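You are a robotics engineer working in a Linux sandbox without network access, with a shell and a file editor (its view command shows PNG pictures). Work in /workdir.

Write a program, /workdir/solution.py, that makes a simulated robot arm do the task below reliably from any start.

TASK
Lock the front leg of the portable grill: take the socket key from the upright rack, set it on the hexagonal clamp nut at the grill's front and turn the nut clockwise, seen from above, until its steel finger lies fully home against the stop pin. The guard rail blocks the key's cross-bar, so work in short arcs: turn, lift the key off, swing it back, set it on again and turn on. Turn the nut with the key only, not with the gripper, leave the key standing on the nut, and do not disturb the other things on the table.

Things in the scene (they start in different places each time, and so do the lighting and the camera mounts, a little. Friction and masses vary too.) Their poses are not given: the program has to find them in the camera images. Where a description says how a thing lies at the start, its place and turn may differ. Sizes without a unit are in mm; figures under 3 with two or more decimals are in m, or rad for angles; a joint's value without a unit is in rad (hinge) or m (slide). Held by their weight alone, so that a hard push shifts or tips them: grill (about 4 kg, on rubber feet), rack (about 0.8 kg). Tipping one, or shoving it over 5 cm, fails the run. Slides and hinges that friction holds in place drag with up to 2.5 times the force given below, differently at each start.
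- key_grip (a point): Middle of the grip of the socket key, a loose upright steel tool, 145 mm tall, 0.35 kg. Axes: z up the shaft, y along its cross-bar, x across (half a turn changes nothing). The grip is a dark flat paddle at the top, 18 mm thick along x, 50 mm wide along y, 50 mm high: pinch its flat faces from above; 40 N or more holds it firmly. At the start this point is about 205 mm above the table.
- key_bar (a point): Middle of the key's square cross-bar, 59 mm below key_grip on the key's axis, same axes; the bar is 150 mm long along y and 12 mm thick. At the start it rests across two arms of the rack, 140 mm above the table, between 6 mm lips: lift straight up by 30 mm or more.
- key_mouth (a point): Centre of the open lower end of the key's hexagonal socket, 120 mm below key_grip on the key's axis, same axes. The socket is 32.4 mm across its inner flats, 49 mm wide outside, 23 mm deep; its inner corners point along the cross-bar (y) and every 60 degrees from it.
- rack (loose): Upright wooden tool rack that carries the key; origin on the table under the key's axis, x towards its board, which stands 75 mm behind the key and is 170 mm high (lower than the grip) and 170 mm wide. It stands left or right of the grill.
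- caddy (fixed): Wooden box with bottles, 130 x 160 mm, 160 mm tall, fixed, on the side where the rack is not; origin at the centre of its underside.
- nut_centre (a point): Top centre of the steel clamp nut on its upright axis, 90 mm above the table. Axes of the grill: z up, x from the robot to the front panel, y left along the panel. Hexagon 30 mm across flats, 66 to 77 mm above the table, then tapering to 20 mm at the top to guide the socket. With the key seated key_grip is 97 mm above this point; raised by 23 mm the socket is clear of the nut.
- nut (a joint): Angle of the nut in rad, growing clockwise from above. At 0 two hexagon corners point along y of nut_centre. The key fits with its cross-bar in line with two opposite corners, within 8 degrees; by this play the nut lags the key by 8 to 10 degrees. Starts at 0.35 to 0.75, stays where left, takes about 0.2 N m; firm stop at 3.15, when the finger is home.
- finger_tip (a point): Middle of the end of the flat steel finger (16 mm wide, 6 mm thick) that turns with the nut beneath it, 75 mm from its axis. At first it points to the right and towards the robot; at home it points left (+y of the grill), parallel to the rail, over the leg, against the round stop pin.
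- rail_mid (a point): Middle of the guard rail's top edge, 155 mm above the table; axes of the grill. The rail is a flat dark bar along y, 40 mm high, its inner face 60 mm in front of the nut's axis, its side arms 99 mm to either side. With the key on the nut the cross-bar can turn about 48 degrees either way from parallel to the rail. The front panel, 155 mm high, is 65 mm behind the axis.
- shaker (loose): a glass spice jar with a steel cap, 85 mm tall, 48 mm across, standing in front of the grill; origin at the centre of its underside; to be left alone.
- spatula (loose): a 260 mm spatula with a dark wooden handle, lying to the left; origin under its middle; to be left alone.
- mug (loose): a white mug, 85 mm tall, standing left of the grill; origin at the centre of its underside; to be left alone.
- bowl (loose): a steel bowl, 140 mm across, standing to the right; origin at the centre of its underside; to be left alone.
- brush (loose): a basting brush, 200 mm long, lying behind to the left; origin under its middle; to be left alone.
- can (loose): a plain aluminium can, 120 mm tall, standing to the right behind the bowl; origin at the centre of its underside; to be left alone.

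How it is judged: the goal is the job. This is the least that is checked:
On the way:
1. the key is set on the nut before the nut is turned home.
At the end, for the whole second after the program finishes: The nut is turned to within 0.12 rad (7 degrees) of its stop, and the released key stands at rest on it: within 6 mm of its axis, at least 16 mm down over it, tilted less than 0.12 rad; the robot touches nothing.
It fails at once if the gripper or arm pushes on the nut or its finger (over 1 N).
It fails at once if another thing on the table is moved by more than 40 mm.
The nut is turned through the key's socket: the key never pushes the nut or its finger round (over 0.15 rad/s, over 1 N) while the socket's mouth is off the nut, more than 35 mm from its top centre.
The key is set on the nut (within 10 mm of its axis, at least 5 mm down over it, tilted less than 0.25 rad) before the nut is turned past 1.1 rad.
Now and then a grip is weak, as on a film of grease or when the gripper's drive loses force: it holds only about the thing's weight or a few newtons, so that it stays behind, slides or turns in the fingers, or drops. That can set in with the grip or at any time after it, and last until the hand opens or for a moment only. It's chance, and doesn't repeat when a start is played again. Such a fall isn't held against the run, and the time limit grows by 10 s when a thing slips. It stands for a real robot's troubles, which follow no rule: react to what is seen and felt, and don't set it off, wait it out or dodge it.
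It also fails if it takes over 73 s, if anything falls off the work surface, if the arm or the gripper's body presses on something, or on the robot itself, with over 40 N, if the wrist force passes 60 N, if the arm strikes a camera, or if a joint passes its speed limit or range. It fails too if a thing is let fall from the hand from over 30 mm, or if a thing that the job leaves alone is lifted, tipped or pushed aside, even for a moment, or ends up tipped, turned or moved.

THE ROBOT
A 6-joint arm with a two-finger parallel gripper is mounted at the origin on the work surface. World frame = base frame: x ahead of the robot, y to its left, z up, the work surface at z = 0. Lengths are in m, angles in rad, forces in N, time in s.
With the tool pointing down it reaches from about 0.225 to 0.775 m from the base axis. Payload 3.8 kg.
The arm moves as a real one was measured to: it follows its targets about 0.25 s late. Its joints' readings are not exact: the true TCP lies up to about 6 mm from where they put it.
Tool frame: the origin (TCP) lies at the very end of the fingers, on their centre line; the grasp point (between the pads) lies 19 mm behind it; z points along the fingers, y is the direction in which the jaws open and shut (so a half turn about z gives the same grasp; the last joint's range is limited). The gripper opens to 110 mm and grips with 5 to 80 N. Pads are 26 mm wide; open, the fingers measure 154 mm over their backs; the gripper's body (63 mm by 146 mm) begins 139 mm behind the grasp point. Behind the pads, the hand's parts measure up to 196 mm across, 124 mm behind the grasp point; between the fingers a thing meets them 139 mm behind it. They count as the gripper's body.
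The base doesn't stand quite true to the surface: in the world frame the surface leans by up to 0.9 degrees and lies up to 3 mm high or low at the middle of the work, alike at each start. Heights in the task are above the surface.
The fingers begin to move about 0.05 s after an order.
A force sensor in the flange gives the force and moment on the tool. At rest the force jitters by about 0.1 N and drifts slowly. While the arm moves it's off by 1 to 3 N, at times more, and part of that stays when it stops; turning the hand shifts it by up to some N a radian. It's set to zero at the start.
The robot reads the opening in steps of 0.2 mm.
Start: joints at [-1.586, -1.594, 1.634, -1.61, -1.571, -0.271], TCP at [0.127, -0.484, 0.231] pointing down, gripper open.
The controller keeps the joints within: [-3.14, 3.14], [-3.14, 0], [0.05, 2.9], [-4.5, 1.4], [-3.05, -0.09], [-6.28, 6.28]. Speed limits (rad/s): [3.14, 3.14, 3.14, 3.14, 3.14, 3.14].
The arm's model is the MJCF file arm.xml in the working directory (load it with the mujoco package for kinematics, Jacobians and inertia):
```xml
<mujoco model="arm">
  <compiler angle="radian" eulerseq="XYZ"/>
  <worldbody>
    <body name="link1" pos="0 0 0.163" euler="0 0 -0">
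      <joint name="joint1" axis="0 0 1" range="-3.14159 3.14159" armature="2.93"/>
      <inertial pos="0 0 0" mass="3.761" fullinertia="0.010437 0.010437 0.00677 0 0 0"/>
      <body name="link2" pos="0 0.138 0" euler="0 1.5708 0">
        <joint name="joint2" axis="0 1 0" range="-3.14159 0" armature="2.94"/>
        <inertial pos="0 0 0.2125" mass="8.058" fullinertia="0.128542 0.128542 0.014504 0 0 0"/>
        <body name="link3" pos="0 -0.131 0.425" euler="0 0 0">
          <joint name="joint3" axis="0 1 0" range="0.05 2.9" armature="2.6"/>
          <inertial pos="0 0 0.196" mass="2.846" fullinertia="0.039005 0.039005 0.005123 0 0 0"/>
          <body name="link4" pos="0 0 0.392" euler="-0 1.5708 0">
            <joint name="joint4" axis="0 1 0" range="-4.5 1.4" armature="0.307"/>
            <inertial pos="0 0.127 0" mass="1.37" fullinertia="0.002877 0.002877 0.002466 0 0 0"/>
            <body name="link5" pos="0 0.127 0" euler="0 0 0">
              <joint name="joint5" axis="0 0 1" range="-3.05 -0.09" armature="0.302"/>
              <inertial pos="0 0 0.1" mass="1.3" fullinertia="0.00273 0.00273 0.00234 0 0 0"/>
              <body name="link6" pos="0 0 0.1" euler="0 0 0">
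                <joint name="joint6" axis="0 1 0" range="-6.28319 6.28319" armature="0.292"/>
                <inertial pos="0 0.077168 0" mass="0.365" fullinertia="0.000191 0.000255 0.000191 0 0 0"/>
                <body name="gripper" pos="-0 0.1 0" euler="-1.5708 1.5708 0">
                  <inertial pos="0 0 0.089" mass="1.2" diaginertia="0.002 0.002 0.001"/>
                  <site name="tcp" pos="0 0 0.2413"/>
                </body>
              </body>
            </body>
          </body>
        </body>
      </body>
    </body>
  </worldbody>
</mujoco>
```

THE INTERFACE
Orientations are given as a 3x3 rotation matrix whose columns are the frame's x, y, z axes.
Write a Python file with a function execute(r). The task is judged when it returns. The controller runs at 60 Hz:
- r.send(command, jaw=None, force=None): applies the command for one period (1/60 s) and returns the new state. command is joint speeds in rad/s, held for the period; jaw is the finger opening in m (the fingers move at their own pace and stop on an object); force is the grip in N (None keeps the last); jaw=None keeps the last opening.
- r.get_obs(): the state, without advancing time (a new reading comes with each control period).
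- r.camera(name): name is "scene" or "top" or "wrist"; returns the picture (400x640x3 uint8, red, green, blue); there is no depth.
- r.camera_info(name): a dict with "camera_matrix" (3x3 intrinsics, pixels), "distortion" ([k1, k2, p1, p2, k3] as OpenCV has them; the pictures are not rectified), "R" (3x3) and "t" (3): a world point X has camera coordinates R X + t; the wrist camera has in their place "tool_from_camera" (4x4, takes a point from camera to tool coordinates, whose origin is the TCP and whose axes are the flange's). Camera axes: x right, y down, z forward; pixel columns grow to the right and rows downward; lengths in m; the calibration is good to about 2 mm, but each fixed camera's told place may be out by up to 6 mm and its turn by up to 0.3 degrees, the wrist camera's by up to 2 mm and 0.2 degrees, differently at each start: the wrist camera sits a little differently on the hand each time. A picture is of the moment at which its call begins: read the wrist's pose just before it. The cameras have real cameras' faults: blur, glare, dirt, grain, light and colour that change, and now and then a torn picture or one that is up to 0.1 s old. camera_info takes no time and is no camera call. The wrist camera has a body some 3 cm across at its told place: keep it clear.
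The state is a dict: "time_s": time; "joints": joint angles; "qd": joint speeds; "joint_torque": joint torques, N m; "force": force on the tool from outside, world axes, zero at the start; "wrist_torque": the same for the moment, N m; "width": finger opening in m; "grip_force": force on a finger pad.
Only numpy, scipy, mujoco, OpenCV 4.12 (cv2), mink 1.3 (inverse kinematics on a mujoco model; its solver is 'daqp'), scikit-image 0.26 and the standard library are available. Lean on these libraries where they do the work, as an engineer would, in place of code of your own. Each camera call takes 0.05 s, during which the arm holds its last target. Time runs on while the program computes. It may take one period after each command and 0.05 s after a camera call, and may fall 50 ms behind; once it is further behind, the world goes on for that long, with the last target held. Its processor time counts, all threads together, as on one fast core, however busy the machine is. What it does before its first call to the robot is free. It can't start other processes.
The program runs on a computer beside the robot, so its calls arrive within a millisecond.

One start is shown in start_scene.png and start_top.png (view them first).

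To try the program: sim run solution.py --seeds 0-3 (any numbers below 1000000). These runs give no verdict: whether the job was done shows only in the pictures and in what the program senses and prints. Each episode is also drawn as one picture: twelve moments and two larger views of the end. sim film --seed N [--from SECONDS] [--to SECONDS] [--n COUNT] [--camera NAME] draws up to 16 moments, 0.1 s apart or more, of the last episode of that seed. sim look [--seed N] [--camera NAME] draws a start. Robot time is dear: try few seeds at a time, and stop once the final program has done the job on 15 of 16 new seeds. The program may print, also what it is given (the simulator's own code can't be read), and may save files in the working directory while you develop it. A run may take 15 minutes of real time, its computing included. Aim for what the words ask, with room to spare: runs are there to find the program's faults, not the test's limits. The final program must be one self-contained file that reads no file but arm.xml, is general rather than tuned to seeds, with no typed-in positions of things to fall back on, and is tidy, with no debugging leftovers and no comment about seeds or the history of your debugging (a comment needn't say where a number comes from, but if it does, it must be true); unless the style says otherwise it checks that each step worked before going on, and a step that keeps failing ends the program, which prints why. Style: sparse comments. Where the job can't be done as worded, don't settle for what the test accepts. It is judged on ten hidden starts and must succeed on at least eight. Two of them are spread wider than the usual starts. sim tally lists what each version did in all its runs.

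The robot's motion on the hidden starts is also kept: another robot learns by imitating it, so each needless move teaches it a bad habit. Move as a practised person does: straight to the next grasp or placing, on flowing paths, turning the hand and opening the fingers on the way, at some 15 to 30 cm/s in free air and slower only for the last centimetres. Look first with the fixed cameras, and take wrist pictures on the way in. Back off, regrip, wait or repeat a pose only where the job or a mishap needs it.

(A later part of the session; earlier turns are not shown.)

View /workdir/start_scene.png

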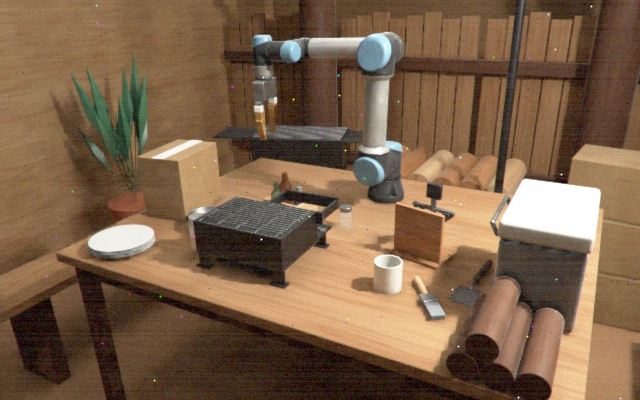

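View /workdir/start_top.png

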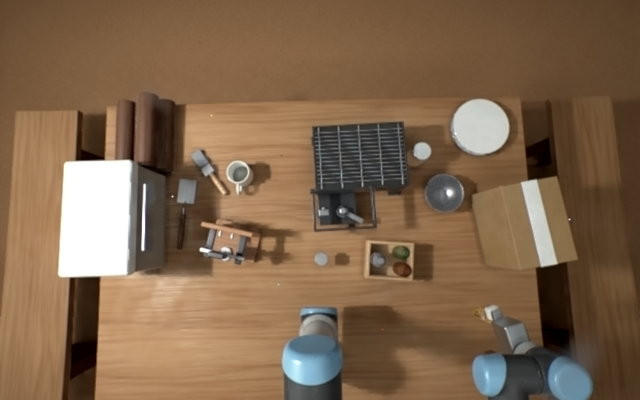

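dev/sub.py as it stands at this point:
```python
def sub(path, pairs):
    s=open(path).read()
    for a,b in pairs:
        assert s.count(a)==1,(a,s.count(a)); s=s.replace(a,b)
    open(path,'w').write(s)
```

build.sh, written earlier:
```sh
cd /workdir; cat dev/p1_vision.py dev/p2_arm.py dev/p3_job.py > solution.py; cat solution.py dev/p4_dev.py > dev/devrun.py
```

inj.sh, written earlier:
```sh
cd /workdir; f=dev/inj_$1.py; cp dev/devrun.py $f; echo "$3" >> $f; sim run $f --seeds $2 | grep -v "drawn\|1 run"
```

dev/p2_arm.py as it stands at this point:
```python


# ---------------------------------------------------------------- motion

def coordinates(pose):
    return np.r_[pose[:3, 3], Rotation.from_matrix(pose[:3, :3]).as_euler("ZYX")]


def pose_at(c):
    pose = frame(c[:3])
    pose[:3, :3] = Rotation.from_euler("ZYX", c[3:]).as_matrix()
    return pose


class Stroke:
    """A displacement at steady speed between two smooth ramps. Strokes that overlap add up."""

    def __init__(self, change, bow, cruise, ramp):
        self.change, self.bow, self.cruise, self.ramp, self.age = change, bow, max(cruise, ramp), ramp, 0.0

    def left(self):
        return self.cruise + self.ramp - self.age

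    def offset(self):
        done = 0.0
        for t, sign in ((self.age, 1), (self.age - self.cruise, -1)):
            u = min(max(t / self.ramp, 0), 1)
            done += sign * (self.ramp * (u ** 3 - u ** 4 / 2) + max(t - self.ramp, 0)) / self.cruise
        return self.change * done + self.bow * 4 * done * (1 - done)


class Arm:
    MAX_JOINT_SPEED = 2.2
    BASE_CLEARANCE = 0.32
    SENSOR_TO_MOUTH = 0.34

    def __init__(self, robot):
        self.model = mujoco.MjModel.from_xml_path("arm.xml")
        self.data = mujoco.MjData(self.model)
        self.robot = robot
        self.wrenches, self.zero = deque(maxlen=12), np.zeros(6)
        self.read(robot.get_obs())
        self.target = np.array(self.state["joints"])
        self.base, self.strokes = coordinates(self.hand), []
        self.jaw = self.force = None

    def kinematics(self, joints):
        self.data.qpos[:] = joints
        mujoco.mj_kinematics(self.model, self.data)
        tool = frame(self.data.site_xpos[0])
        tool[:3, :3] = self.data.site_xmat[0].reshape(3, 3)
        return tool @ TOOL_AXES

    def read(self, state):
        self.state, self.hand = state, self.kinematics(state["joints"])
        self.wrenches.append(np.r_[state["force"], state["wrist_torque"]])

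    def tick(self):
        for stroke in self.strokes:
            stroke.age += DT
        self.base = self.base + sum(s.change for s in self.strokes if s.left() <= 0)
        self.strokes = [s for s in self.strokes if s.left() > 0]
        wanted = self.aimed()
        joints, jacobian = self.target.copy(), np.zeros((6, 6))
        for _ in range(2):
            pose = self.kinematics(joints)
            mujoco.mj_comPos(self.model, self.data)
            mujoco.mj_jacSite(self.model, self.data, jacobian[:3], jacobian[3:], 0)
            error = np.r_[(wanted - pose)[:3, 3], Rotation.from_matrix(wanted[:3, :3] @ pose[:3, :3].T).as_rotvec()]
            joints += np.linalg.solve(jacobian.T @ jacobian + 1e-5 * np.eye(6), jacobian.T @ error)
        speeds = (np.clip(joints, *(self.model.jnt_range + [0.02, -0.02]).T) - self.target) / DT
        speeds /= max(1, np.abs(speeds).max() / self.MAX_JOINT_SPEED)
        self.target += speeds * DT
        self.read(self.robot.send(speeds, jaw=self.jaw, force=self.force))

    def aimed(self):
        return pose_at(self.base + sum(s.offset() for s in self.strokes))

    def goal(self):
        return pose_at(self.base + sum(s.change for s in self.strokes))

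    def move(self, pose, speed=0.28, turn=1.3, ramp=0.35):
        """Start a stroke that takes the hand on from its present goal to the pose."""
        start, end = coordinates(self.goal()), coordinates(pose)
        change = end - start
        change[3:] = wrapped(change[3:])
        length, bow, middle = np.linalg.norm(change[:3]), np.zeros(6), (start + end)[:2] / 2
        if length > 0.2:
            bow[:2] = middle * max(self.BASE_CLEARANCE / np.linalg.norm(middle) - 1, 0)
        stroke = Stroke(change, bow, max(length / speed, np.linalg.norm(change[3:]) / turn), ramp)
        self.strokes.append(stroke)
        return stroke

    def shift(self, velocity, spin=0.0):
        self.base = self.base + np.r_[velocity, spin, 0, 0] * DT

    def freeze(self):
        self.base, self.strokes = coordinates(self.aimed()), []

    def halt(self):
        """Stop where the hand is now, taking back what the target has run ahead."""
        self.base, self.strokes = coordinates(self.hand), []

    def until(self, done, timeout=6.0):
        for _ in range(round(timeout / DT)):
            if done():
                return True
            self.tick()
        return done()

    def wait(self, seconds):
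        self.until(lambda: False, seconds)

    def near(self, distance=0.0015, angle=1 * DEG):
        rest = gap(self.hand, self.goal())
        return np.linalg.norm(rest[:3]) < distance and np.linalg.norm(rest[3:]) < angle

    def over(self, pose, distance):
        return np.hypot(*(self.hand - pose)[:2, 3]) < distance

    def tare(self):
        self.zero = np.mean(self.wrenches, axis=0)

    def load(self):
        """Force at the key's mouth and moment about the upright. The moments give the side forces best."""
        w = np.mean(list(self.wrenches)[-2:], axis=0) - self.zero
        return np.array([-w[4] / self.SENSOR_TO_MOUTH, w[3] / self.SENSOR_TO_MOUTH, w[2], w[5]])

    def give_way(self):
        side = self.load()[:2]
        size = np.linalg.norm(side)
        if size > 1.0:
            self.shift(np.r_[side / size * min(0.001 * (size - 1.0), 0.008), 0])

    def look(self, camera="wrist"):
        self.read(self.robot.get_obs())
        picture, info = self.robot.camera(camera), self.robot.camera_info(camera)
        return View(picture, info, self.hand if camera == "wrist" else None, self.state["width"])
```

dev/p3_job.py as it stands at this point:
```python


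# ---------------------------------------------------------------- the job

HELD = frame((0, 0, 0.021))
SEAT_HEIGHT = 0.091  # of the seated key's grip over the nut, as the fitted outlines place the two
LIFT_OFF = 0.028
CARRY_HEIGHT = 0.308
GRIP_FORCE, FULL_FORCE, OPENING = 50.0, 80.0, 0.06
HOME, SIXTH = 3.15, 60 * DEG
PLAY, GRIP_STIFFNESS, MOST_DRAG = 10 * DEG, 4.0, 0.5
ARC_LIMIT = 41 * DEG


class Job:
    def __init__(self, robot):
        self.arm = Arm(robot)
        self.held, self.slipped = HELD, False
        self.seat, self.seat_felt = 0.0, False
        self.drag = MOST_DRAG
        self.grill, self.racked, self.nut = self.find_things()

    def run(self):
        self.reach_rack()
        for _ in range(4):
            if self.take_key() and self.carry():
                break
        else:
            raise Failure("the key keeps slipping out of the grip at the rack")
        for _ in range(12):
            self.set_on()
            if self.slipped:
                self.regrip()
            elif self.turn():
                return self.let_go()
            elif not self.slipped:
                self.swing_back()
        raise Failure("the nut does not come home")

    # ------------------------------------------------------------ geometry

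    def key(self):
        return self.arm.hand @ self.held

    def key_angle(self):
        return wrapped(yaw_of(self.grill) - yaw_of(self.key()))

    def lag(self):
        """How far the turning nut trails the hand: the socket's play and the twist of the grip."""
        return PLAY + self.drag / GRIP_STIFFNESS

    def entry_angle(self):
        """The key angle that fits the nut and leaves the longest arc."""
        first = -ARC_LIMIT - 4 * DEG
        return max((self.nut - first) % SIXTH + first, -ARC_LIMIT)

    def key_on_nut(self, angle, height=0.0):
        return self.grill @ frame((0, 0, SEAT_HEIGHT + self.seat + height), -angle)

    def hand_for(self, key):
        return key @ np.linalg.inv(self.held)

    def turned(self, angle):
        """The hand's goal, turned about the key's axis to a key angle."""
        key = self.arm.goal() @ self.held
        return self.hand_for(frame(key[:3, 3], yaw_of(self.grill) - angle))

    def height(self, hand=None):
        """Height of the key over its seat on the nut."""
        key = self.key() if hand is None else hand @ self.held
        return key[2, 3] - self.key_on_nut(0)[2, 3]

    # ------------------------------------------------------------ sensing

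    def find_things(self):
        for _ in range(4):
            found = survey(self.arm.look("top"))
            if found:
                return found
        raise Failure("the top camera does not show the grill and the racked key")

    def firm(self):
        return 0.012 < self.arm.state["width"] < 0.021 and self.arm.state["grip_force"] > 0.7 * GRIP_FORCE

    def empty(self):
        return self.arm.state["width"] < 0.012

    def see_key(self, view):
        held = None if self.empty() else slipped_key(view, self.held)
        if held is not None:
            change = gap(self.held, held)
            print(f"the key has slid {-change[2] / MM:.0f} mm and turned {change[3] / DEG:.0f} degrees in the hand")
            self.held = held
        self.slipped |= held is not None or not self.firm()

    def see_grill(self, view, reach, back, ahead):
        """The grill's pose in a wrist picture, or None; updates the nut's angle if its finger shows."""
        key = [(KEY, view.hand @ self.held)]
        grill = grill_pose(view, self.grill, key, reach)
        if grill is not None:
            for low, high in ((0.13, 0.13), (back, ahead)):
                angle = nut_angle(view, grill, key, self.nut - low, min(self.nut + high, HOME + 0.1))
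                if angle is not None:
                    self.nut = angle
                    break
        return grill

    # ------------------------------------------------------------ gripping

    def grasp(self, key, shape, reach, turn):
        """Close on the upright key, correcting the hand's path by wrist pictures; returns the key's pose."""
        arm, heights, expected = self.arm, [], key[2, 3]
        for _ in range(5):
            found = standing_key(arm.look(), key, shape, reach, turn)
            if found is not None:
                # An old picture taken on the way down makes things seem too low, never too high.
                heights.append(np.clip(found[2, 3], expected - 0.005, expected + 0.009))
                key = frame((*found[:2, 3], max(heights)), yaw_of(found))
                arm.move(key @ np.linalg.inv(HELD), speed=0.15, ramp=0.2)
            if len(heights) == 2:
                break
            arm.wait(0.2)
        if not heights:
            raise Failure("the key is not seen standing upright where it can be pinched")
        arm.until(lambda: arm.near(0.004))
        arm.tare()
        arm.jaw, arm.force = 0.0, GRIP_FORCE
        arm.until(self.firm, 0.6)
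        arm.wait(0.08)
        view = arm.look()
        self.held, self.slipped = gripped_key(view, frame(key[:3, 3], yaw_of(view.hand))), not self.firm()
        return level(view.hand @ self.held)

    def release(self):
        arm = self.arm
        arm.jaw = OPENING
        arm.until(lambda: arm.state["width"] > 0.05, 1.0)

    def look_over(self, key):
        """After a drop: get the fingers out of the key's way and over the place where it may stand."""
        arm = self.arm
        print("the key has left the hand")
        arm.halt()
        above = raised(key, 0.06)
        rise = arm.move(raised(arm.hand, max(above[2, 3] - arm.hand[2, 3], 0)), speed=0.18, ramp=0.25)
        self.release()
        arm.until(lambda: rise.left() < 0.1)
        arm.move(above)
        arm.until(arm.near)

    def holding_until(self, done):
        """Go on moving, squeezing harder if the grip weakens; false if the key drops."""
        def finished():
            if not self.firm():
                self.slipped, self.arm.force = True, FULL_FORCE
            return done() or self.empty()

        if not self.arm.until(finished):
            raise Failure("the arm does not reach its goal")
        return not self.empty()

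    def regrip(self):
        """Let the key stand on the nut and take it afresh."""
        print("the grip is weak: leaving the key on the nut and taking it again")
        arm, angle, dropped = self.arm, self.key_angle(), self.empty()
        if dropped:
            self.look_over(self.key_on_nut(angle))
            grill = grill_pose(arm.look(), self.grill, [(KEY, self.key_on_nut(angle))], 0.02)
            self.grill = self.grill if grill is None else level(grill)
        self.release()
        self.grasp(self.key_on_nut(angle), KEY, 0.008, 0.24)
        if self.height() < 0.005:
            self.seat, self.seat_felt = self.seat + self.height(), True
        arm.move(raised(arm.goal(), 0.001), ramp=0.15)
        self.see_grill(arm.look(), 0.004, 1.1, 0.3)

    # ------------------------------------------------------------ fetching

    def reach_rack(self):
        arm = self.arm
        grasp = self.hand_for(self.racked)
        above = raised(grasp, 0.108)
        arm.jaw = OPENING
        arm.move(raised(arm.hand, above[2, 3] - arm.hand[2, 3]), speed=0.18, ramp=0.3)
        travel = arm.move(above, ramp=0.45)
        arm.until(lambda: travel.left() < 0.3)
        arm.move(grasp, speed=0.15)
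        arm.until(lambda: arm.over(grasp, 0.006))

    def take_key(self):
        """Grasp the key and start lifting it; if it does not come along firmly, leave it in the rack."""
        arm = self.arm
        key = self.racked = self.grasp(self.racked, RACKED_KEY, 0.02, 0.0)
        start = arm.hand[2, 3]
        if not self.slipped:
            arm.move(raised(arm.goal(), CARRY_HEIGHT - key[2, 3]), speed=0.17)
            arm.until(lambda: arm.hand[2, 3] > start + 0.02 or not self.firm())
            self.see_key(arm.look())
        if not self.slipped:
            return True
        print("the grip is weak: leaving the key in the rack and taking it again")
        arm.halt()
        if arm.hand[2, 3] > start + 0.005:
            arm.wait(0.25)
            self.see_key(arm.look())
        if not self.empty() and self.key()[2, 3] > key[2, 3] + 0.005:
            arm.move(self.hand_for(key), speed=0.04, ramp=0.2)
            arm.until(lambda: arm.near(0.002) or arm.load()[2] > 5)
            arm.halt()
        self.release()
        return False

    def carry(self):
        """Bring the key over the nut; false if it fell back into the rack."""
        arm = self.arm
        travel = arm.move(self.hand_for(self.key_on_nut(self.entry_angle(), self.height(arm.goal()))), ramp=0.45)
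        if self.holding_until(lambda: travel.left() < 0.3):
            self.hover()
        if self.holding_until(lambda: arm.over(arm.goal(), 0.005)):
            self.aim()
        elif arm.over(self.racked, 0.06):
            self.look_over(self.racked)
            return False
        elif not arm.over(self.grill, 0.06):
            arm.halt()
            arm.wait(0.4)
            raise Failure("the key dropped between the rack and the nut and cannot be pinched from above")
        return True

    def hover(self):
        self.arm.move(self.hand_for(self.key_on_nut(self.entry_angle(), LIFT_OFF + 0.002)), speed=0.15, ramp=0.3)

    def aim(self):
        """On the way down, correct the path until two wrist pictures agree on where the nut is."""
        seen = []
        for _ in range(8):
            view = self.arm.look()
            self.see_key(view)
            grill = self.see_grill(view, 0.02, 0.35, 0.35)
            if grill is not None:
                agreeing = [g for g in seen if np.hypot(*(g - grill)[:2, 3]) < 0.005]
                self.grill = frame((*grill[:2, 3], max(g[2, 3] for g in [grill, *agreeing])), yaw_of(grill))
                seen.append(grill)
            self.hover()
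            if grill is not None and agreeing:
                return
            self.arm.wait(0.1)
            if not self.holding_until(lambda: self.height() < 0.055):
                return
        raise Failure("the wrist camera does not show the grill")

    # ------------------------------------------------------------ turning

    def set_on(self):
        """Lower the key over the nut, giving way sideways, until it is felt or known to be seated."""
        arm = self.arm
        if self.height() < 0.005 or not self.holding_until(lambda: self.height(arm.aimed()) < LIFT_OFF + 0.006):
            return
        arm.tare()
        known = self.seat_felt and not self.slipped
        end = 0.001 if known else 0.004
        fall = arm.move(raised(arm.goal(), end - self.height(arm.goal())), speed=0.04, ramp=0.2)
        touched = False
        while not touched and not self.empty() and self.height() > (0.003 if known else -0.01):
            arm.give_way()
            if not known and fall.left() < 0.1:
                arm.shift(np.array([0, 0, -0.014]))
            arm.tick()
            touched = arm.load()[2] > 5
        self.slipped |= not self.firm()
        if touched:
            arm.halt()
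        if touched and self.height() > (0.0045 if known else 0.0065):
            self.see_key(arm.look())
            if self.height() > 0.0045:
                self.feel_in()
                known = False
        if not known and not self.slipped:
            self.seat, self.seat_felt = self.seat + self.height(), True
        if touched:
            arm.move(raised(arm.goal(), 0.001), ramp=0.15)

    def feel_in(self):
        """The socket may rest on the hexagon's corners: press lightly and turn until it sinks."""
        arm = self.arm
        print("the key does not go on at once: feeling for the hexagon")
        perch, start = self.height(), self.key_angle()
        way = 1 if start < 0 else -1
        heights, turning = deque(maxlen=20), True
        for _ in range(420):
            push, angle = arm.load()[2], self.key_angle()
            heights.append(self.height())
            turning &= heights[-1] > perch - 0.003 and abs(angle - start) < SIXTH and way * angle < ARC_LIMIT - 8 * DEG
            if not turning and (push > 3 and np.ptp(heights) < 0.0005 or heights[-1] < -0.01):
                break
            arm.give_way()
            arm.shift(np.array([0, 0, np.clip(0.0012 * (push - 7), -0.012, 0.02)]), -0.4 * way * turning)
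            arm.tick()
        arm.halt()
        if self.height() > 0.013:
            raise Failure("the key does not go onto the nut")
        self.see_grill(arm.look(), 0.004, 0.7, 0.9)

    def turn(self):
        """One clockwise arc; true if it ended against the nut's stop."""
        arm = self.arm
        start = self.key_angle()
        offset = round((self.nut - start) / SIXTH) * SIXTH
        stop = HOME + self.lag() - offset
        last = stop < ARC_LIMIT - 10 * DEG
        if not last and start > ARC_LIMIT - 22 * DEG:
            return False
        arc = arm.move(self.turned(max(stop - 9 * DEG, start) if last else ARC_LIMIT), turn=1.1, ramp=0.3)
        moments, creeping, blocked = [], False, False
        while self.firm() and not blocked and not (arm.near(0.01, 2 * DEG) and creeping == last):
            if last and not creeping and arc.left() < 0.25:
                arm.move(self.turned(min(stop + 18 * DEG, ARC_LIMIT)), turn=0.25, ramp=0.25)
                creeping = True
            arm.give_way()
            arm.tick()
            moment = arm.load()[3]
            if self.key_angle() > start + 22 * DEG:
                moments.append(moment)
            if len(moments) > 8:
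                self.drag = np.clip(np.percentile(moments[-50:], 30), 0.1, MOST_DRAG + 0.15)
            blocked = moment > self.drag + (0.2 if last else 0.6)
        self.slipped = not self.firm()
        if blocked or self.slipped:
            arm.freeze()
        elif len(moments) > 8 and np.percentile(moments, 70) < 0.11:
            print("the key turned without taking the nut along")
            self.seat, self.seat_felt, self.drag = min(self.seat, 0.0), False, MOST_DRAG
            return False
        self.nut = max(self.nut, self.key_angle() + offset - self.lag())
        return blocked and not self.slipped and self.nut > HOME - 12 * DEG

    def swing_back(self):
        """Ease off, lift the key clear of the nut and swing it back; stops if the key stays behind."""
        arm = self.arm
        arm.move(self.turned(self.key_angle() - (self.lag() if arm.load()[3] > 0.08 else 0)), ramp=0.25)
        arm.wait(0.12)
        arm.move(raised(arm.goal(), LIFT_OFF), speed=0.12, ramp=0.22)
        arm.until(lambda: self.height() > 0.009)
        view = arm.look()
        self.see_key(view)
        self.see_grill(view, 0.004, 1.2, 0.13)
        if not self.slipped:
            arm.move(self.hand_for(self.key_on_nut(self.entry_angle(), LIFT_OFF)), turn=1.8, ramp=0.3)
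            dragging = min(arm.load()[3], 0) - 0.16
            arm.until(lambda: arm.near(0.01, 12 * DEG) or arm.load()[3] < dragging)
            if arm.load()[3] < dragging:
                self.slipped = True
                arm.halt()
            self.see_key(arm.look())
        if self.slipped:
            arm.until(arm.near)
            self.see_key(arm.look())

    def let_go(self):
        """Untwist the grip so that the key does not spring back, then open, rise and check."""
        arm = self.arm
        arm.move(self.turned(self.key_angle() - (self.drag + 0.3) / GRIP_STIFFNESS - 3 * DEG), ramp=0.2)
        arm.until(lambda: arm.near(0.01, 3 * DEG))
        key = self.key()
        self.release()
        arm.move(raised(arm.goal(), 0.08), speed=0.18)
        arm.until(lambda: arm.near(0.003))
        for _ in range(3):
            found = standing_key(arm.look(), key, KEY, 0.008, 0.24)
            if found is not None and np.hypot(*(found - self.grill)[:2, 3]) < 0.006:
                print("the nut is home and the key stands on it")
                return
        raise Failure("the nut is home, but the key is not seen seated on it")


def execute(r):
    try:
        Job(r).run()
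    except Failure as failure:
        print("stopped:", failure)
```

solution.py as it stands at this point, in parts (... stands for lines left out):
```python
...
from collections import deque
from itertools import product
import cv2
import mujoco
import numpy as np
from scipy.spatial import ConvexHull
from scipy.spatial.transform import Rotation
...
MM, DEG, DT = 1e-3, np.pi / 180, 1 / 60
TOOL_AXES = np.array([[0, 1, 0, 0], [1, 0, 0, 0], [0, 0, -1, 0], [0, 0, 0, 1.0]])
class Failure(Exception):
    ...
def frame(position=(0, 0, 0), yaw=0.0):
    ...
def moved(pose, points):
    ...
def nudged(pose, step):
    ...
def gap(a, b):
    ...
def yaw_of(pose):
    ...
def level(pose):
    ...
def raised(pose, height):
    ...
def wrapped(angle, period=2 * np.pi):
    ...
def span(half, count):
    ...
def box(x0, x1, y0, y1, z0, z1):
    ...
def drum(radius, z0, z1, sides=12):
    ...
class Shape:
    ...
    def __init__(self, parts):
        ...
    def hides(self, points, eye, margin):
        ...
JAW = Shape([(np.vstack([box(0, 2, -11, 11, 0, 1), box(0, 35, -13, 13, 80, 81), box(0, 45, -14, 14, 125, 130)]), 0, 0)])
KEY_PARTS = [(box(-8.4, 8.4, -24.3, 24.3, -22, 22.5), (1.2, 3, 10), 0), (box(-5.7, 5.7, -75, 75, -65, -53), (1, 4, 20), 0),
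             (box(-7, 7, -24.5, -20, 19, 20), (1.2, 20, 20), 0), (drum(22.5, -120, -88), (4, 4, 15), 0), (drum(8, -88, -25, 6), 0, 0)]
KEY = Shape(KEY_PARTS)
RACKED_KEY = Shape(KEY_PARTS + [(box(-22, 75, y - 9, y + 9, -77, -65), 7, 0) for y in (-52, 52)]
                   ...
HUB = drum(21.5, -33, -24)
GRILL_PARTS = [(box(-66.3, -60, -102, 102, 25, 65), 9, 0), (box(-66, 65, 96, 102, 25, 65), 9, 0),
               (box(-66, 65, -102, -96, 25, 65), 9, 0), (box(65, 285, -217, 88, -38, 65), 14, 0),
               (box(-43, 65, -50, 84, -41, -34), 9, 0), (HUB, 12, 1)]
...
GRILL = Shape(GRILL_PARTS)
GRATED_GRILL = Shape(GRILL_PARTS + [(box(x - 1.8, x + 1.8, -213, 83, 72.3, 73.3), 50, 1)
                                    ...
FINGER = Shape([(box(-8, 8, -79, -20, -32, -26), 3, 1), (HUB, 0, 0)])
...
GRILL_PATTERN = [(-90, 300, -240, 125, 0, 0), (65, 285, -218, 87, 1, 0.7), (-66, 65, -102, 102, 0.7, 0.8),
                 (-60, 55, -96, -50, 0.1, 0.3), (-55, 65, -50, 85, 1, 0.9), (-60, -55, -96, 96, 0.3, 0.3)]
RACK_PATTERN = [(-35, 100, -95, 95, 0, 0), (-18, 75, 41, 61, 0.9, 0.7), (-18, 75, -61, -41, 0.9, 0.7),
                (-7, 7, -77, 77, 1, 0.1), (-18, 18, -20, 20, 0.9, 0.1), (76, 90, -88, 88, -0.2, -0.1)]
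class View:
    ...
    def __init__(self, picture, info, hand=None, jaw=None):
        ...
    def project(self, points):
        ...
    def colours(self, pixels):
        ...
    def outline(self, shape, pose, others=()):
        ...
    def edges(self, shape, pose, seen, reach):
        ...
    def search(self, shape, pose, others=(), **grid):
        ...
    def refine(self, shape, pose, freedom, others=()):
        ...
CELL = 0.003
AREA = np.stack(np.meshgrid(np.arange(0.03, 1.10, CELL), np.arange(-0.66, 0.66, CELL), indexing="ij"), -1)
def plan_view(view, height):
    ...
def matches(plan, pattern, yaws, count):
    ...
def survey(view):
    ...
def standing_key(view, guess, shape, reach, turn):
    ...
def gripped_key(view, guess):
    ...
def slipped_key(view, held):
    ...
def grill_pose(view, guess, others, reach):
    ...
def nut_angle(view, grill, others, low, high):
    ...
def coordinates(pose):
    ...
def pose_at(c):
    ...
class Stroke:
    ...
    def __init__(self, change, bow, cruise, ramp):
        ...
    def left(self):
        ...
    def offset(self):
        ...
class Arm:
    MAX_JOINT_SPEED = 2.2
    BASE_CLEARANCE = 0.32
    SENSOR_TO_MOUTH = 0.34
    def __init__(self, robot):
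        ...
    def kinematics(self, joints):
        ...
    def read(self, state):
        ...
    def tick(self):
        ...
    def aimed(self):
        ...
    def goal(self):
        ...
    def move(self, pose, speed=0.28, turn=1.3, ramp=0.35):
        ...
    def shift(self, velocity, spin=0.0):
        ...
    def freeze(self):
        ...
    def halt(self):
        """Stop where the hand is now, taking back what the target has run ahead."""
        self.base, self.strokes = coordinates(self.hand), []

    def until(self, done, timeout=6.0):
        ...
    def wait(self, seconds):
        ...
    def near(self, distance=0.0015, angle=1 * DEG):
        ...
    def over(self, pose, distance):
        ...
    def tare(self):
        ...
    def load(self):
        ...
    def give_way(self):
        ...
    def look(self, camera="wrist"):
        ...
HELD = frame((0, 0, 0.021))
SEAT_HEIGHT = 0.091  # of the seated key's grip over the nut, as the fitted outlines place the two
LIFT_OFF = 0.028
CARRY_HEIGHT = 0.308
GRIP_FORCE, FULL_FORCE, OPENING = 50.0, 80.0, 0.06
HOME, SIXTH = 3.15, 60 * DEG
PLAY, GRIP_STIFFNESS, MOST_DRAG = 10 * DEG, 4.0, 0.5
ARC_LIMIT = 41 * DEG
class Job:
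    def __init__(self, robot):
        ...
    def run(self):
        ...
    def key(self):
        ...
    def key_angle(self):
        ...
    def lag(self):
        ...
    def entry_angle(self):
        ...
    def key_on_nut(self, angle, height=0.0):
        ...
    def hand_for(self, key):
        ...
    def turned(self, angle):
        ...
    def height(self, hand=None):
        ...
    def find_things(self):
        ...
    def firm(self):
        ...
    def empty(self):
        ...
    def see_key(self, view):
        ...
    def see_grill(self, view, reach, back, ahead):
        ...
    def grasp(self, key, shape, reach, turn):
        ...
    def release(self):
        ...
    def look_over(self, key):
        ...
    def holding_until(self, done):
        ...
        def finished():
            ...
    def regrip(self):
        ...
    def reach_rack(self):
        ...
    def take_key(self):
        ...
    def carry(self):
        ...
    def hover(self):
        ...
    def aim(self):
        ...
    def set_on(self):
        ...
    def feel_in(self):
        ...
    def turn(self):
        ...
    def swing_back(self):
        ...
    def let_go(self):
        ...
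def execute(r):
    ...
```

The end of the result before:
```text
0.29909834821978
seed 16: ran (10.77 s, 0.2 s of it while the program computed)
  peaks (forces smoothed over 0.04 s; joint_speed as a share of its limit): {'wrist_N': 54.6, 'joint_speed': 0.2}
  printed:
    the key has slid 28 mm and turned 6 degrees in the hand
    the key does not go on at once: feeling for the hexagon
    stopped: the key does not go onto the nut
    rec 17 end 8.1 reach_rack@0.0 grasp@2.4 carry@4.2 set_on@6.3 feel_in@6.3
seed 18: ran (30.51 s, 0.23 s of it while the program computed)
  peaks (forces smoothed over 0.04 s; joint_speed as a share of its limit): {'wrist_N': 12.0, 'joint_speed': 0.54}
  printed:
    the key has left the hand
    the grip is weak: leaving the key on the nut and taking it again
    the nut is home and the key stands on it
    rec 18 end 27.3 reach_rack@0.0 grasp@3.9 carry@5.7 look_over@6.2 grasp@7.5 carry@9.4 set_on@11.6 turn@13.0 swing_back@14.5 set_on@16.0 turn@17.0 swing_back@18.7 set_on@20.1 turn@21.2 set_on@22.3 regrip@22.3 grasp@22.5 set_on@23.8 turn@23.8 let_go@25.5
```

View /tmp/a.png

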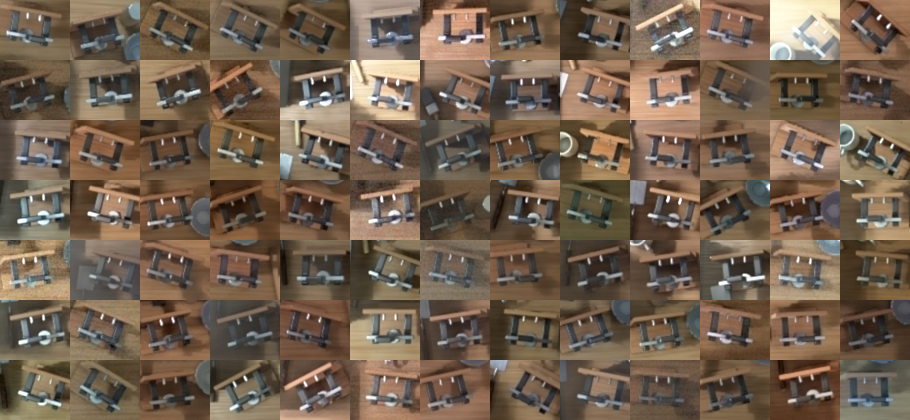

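```bash
cd /workdir; python dev/show.py 17 5.5 8.1| cut -c1-120
```

View /tmp/a.png

View /tmp/b.png

```text
1 2.43 KEY 0.72 [ 477.5 -215.1  196.    -0.1   -0.2   32.8] [ 13.5   3.4 -75.3  -0.1  -0.2   2.8]
2 2.68 KEY 0.71 [ 478.2 -214.8  195.6   -0.1   -0.    30.8] [  9.4   2.4 -47.   -0.1  -0.    0.6]
3 3.58 KEY 0.54 [ 479.3 -212.4  196.    -0.    -0.    30.9] [ 2.1  1.6 20.3  0.   0.   0. ]
5 5.88 GRATED 0.78 [645.8  32.2  93.8   0.1  -0.1  -3. ] 
5 5.88 FINGER 1.00 [645.8  32.2  93.8   0.2  -0.  -26. ] 
6 6.28 GRATED 0.76 [646.6  32.5  85.4   0.2  -0.1  -3.2] 
6 6.28 FINGER 0.93 [646.6  32.5  85.4   0.2  -0.  -25.9]
```

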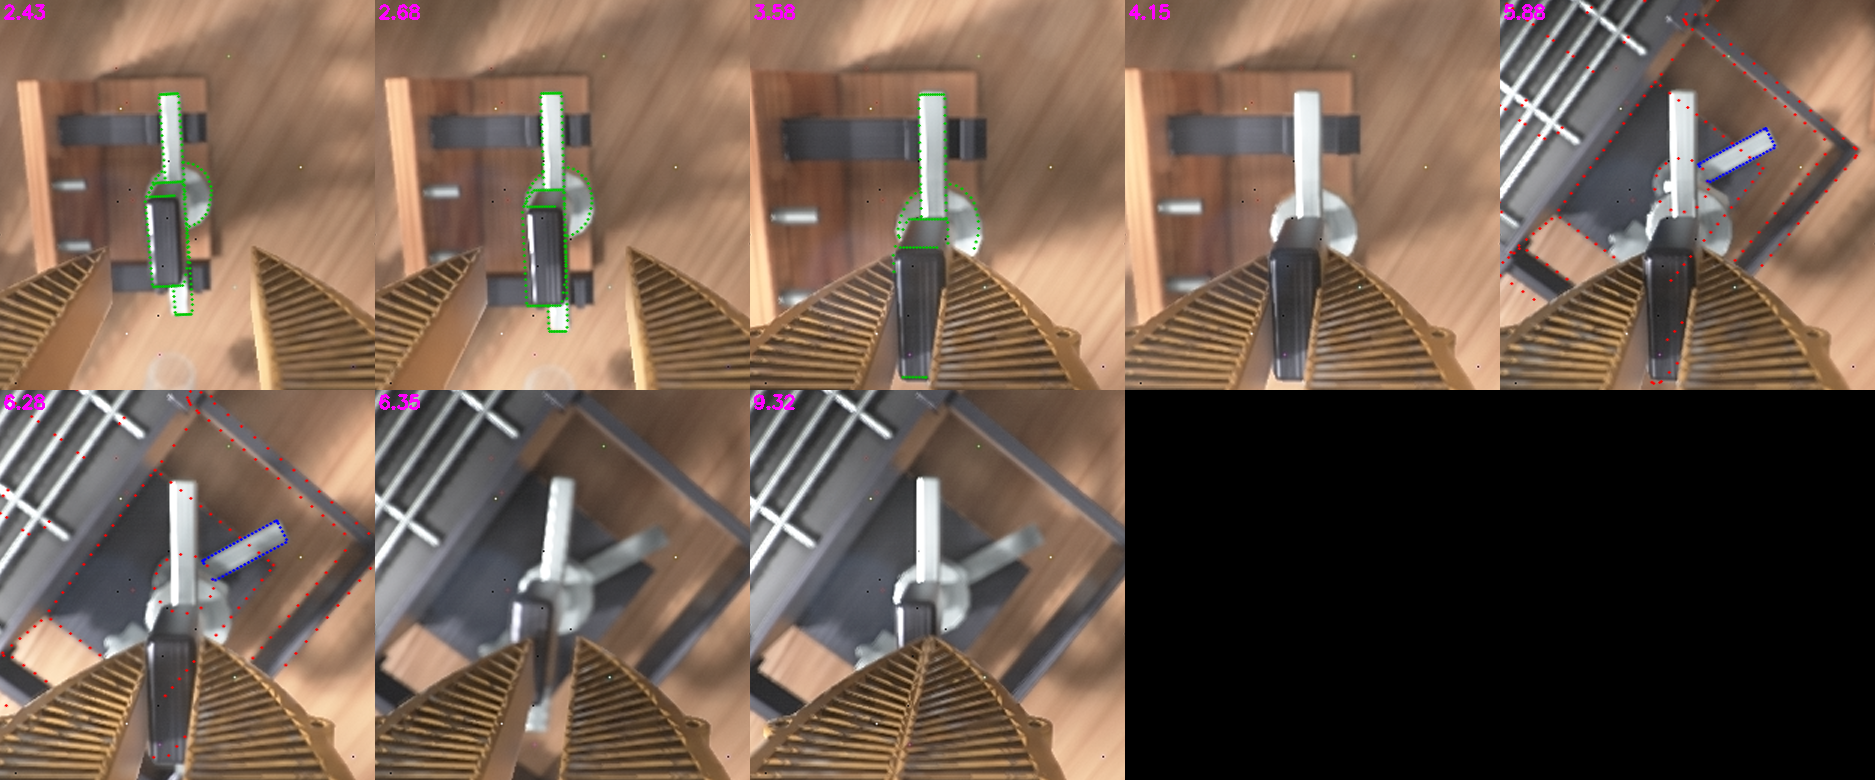

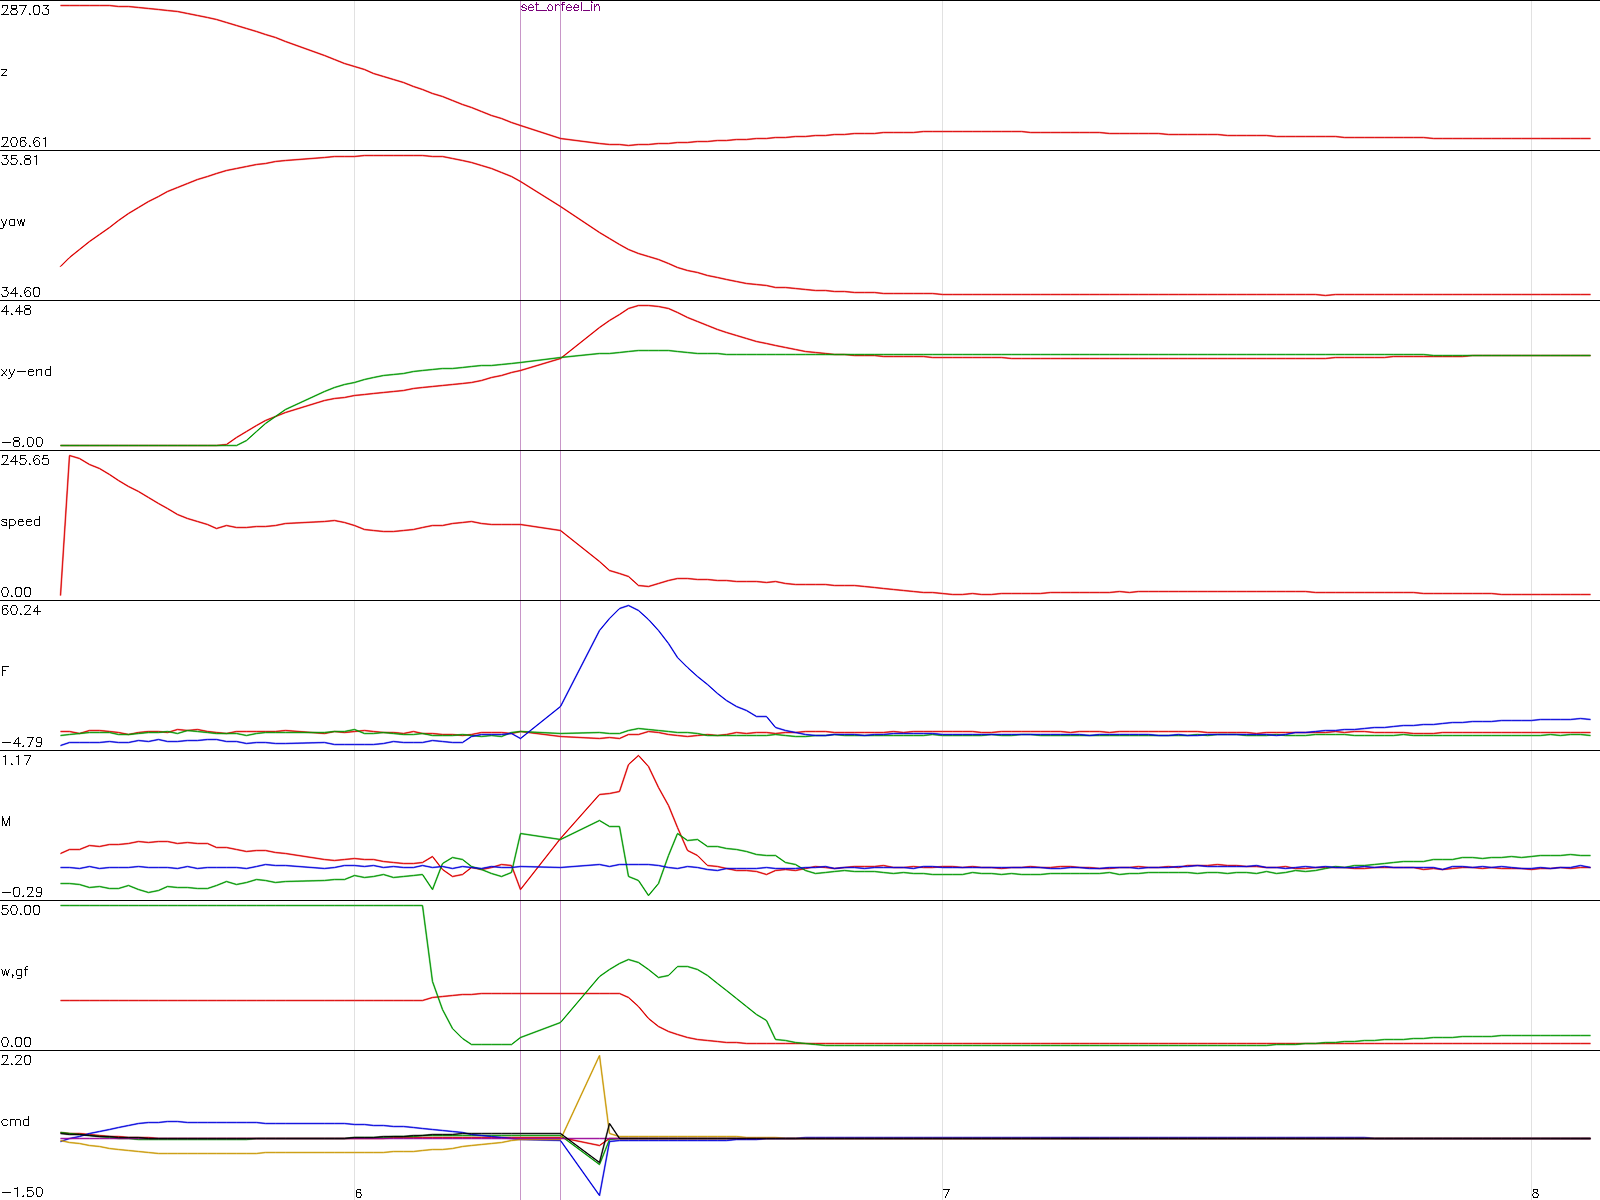

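```bash
cd /workdir; python - <<'E'
import sys; sys.path.insert(0,'dev')
from sub import sub
sub('dev/p2_arm.py',[("""        self.base, self.strokes = coordinates(self.hand), []
""","""        self.base, self.strokes = coordinates(self.hand), []
        self.wait(3 * DT)
""")])
s=open('dev/p3_job.py').read()
def cut(name,nxt,text):
    global s
    a=s.index('    def '+name); b=s.index(nxt,a+5); s=s[:a]+text+s[b:]
cut('holding_until','    def regrip','')
cut('carry','    def feel_in','''    def carry(self):
        """Bring the key over the nut; false if it fell back into the rack."""
        arm = self.arm
        travel = arm.move(self.hand_for(self.key_on_nut(self.entry_angle(), self.height(arm.goal()))), ramp=0.45)
        while travel.left() > 0.3 and not self.empty():
            if not self.firm():
                self.slipped, arm.force = True, FULL_FORCE
            arm.tick()
        if not self.empty():
            self.hover()
            self.descend(lambda: arm.over(arm.goal(), 0.005))
        if not self.empty():
            self.aim()
        elif arm.over(self.racked, 0.06):
            self.look_over(self.racked)
            return False
        elif not arm.over(self.grill, 0.06):
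            arm.halt()
            arm.wait(0.4)
            raise Failure("the key dropped between the rack and the nut")
        self.slipped |= not self.firm()
        return True

    def hover(self):
        height = min(self.height(), LIFT_OFF + 0.002)
        self.arm.move(self.hand_for(self.key_on_nut(self.entry_angle(), height)), speed=0.14, ramp=0.3)

    def descend(self, done):
        """Go on down towards the nut, but stop and look if the grip gives or the key meets something."""
        arm = self.arm

        def trouble():
            return self.empty() or arm.load()[2] > 7 or not (self.firm() or self.slipped)

        arm.until(lambda: done() or trouble())
        if trouble():
            self.slipped, arm.force = True, FULL_FORCE
            arm.halt()
            arm.wait(0.3)
            self.see_key(arm.look())
            if not self.empty() and self.height() > LIFT_OFF:
                self.hover()

    def aim(self):
        """On the way down, correct the path until two wrist pictures agree on where the nut is."""
        seen = []
        for _ in range(8):
            view = self.arm.look()
            self.see_key(view)
            grill = self.see_grill(view, 0.02, 0.35, 0.35)
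            if grill is not None:
                agreeing = [g for g in seen if np.hypot(*(g - grill)[:2, 3]) < 0.005]
                self.grill = frame((*grill[:2, 3], max(g[2, 3] for g in [grill, *agreeing])), yaw_of(grill))
                seen.append(grill)
            self.hover()
            if grill is not None and agreeing:
                return
            later = view.time + 0.15
            self.descend(lambda: self.height() < 0.06 and self.arm.state["time_s"] > later)
            if self.empty():
                return
        raise Failure("the wrist camera does not show the grill")

    # ------------------------------------------------------------ turning

    def set_on(self):
        """Lower the key over the nut, giving way sideways, until it is felt or known to be seated."""
        arm = self.arm
        if not self.empty() and self.height() > 0.005:
            self.descend(lambda: self.height(arm.aimed()) < LIFT_OFF + 0.006)
        if self.empty() or self.height() <= 0.005:
            return
        arm.tare()
        known = self.seat_felt and not self.slipped
        end = 0.001 if known else 0.004
        fall = arm.move(raised(arm.goal(), end - self.height(arm.goal())), speed=0.04, ramp=0.2)
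        touched, measured = False, self.seat_felt
        while not touched and not self.empty() and self.height() > (0.003 if known else -0.01):
            if not measured and self.height() < LIFT_OFF:
                measured = True
                self.check_height()
            arm.give_way()
            if not known and fall.left() < 0.1:
                arm.shift(np.array([0, 0, -0.014]))
            arm.tick()
            touched = arm.load()[2] > 6
        if touched or self.empty():
            arm.halt()
        if touched and self.height() > (0.0045 if known else 0.0065):
            self.see_key(arm.look())
            if self.height() > 0.0045 and not self.empty():
                self.feel_in()
                known = False
        self.slipped |= not self.firm()
        if not known and not self.slipped:
            self.seat, self.seat_felt = self.seat + self.height(), True
        if touched:
            arm.move(raised(arm.goal(), 0.001), ramp=0.15)

    def check_height(self):
        """At low speed a picture gives the nut's height better."""
        grill = self.see_grill(self.arm.look(), 0.004, 0.13, 0.13)
        if grill is not None and grill[2, 3] > self.grill[2, 3]:
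            error = min(grill[2, 3] - self.grill[2, 3], 0.012)
            self.grill = raised(self.grill, error)
            self.arm.move(raised(self.arm.goal(), error), ramp=0.2)

''')
open('dev/p3_job.py','w').write(s)
sub('dev/p3_job.py',[
("""            later = view.time + 0.15
""","""            later = self.arm.state["time_s"] + 0.15
"""),
("or heights[-1] < -0.01):","or heights[-1] < -0.01) or self.empty():"),
("""        if self.height() > 0.013:
""","""        if self.height() > 0.013 and self.firm():
"""),
])
E
sh dev/build.sh
sh dev/inj.sh f 16 "FAULTS=[dict(ev='carry',dt=1.9,kind='grease',ticks=14,spoof=0)]; BADNUT=0.45" &
sleep 2;sh dev/inj.sh g 19 "FAULTS=[dict(ev='set_on',dt=0.0,kind='grease',ticks=7),dict(ev='swing_back',n=1,dt=0.75,kind='grease')]"; wait
```

```text
seed 16: ran (10.63 s, 0.2 s of it while the program computed)
  peaks (forces smoothed over 0.04 s; joint_speed as a share of its limit): {'wrist_N': 54.6, 'joint_speed': 0.2}
  printed:
    the key has slid 28 mm and turned 6 degrees in the hand
    the key does not go on at once: feeling for the hexagon
    stopped: the key does not go onto the nut
    rec 19 end 8.0 reach_rack@0.0 grasp@2.4 carry@4.2 set_on@6.3 feel_in@6.3
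seed 19: ran (29.77 s, 0.23 s of it while the program computed)
  peaks (forces smoothed over 0.04 s; joint_speed as a share of its limit): {'wrist_N': 34.65, 'joint_speed': 0.54}
  printed:
    the grip is weak: leaving the key in the rack and taking it again
    the key has slid 17 mm and turned -0 degrees in the hand
    the grip is weak: leaving the key on the nut and taking it again
    the key has slid 30 mm and turned 0 degrees in the hand
    the grip is weak: leaving the key on the nut and taking it again
    the nut is home and the key stands on it
    rec 20 end 26.5 reach_rack@0.0 grasp@4.2 grasp@5.9 carry@7.1 set_on@9.1 regrip@9.8 grasp@10.1 set_on@11.0 turn@11.0 swing_back@12.7 set_on@14.1 turn@15.2 swing_back@16.9 set_on@18.0 regrip@18.0 grasp@18.2 set_on@19.5 turn@19.5 swing_back@20.4 set_on@21.8 turn@22.8 let_go@24.8
Traceback (most recent call last):
  File "<stdin>", line 3, in <module>
  File "/workdir/dev/sub.py", line 4, in sub
    assert s.count(a)==1,(a,s.count(a)); s=s.replace(a,b)
           ^^^^^^^^^^^^^
AssertionError: ('        self.base, self.strokes = coordinates(self.hand), []\n', 2)
```

```bash
cd /workdir; python - <<'E' || exit 1
import sys; sys.path.insert(0,'dev')
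from sub import sub
sub('dev/p2_arm.py',[("""run ahead.\"\"\"
        self.base, self.strokes = coordinates(self.hand), []
""","""run ahead.\"\"\"
        self.base, self.strokes = coordinates(self.hand), []
        self.wait(3 * DT)
""")])
s=open('dev/p3_job.py').read()
def cut(name,nxt,text):
    global s
    a=s.index('    def '+name); b=s.index(nxt,a+5); s=s[:a]+text+s[b:]
cut('holding_until','    def regrip','')
cut('carry','    def feel_in','''    def carry(self):
        """Bring the key over the nut; false if it fell back into the rack."""
        arm = self.arm
        travel = arm.move(self.hand_for(self.key_on_nut(self.entry_angle(), self.height(arm.goal()))), ramp=0.45)
        while travel.left() > 0.3 and not self.empty():
            if not self.firm():
                self.slipped, arm.force = True, FULL_FORCE
            arm.tick()
        if not self.empty():
            self.hover()
            self.descend(lambda: arm.over(arm.goal(), 0.005))
        if not self.empty():
            self.aim()
        elif arm.over(self.racked, 0.06):
            self.look_over(self.racked)
            return False
        elif not arm.over(self.grill, 0.06):
            arm.halt()
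            arm.wait(0.4)
            raise Failure("the key dropped between the rack and the nut")
        self.slipped |= not self.firm()
        return True

    def hover(self):
        height = min(self.height(), LIFT_OFF + 0.002)
        self.arm.move(self.hand_for(self.key_on_nut(self.entry_angle(), height)), speed=0.14, ramp=0.3)

    def descend(self, done):
        """Go on down towards the nut, but stop and look if the grip gives or the key meets something."""
        arm = self.arm

        def trouble():
            return self.empty() or arm.load()[2] > 7 or not (self.firm() or self.slipped)

        arm.until(lambda: done() or trouble())
        if trouble():
            self.slipped, arm.force = True, FULL_FORCE
            arm.halt()
            arm.wait(0.3)
            self.see_key(arm.look())
            if not self.empty() and self.height() > LIFT_OFF:
                self.hover()

    def aim(self):
        """On the way down, correct the path until two wrist pictures agree on where the nut is."""
        arm, seen = self.arm, []
        for _ in range(8):
            view = arm.look()
            self.see_key(view)
            grill = self.see_grill(view, 0.02, 0.35, 0.35)
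            if grill is not None:
                agreeing = [g for g in seen if np.hypot(*(g - grill)[:2, 3]) < 0.005]
                self.grill = frame((*grill[:2, 3], max(g[2, 3] for g in [grill, *agreeing])), yaw_of(grill))
                seen.append(grill)
            self.hover()
            if grill is not None and agreeing:
                return
            later = arm.state["time_s"] + 0.15
            self.descend(lambda: self.height() < 0.06 and arm.state["time_s"] > later)
            if self.empty():
                return
        raise Failure("the wrist camera does not show the grill")

    # ------------------------------------------------------------ turning

    def set_on(self):
        """Lower the key over the nut, giving way sideways, until it is felt or known to be seated."""
        arm = self.arm
        if not self.empty() and self.height() > 0.005:
            self.descend(lambda: self.height(arm.aimed()) < LIFT_OFF + 0.006)
        if self.empty() or self.height() <= 0.005:
            return
        arm.tare()
        known = self.seat_felt and not self.slipped
        end = 0.001 if known else 0.004
        fall = arm.move(raised(arm.goal(), end - self.height(arm.goal())), speed=0.04, ramp=0.2)
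        touched, measured = False, self.seat_felt or self.slipped
        while not touched and not self.empty() and self.height() > (0.003 if known else -0.01):
            if not measured and self.height() < LIFT_OFF + 0.002:
                measured = True
                self.check_height()
            arm.give_way()
            if not known and fall.left() < 0.1:
                arm.shift(np.array([0, 0, -0.014]))
            arm.tick()
            touched = arm.load()[2] > 6
        if touched or self.empty():
            arm.halt()
        if touched and self.height() > (0.0045 if known else 0.0065):
            self.see_key(arm.look())
            if self.height() > 0.0045 and not self.empty():
                self.feel_in()
                known = False
        self.slipped |= not self.firm()
        if not known and not self.slipped:
            self.seat, self.seat_felt = self.seat + self.height(), True
        if touched:
            arm.move(raised(arm.goal(), 0.001), ramp=0.15)

    def check_height(self):
        """At low speed a picture gives the nut's height better."""
        grill = self.see_grill(self.arm.look(), 0.004, 0.13, 0.13)
        if grill is not None and grill[2, 3] > self.grill[2, 3]:
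            error = min(grill[2, 3] - self.grill[2, 3], 0.012)
            self.grill = raised(self.grill, error)
            self.arm.move(raised(self.arm.goal(), error), speed=0.025, ramp=0.2)

''')
open('dev/p3_job.py','w').write(s)
sub('dev/p3_job.py',[
("or heights[-1] < -0.01):","or heights[-1] < -0.01) or self.empty():"),
("""        if self.height() > 0.013:
""","""        if self.height() > 0.013 and self.firm():
"""),
])
E
sh dev/build.sh; grep -c check_height solution.py && 
sh dev/inj.sh f 16 "FAULTS=[dict(ev='carry',dt=1.9,kind='grease',ticks=14,spoof=0)]; BADNUT=0.45"
```

```text
2
seed 16: ran (28.91 s, 0.17 s of it while the program computed)
  peaks (forces smoothed over 0.04 s; joint_speed as a share of its limit): {'wrist_N': 11.07, 'joint_speed': 0.54}
  printed:
    the grip is weak: leaving the key on the nut and taking it again
    the key has left the hand
    the key does not go on at once: feeling for the hexagon
    the nut is home and the key stands on it
    rec 21 end 25.7 reach_rack@0.0 grasp@2.4 carry@4.1 set_on@6.5 regrip@6.5 look_over@6.5 grasp@7.8 set_on@9.2 turn@9.2 swing_back@11.0 set_on@12.2 feel_in@13.1 turn@15.5 swing_back@15.5 set_on@16.9 turn@18.0 swing_back@19.6 set_on@21.0 turn@22.1 let_go@23.9
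```

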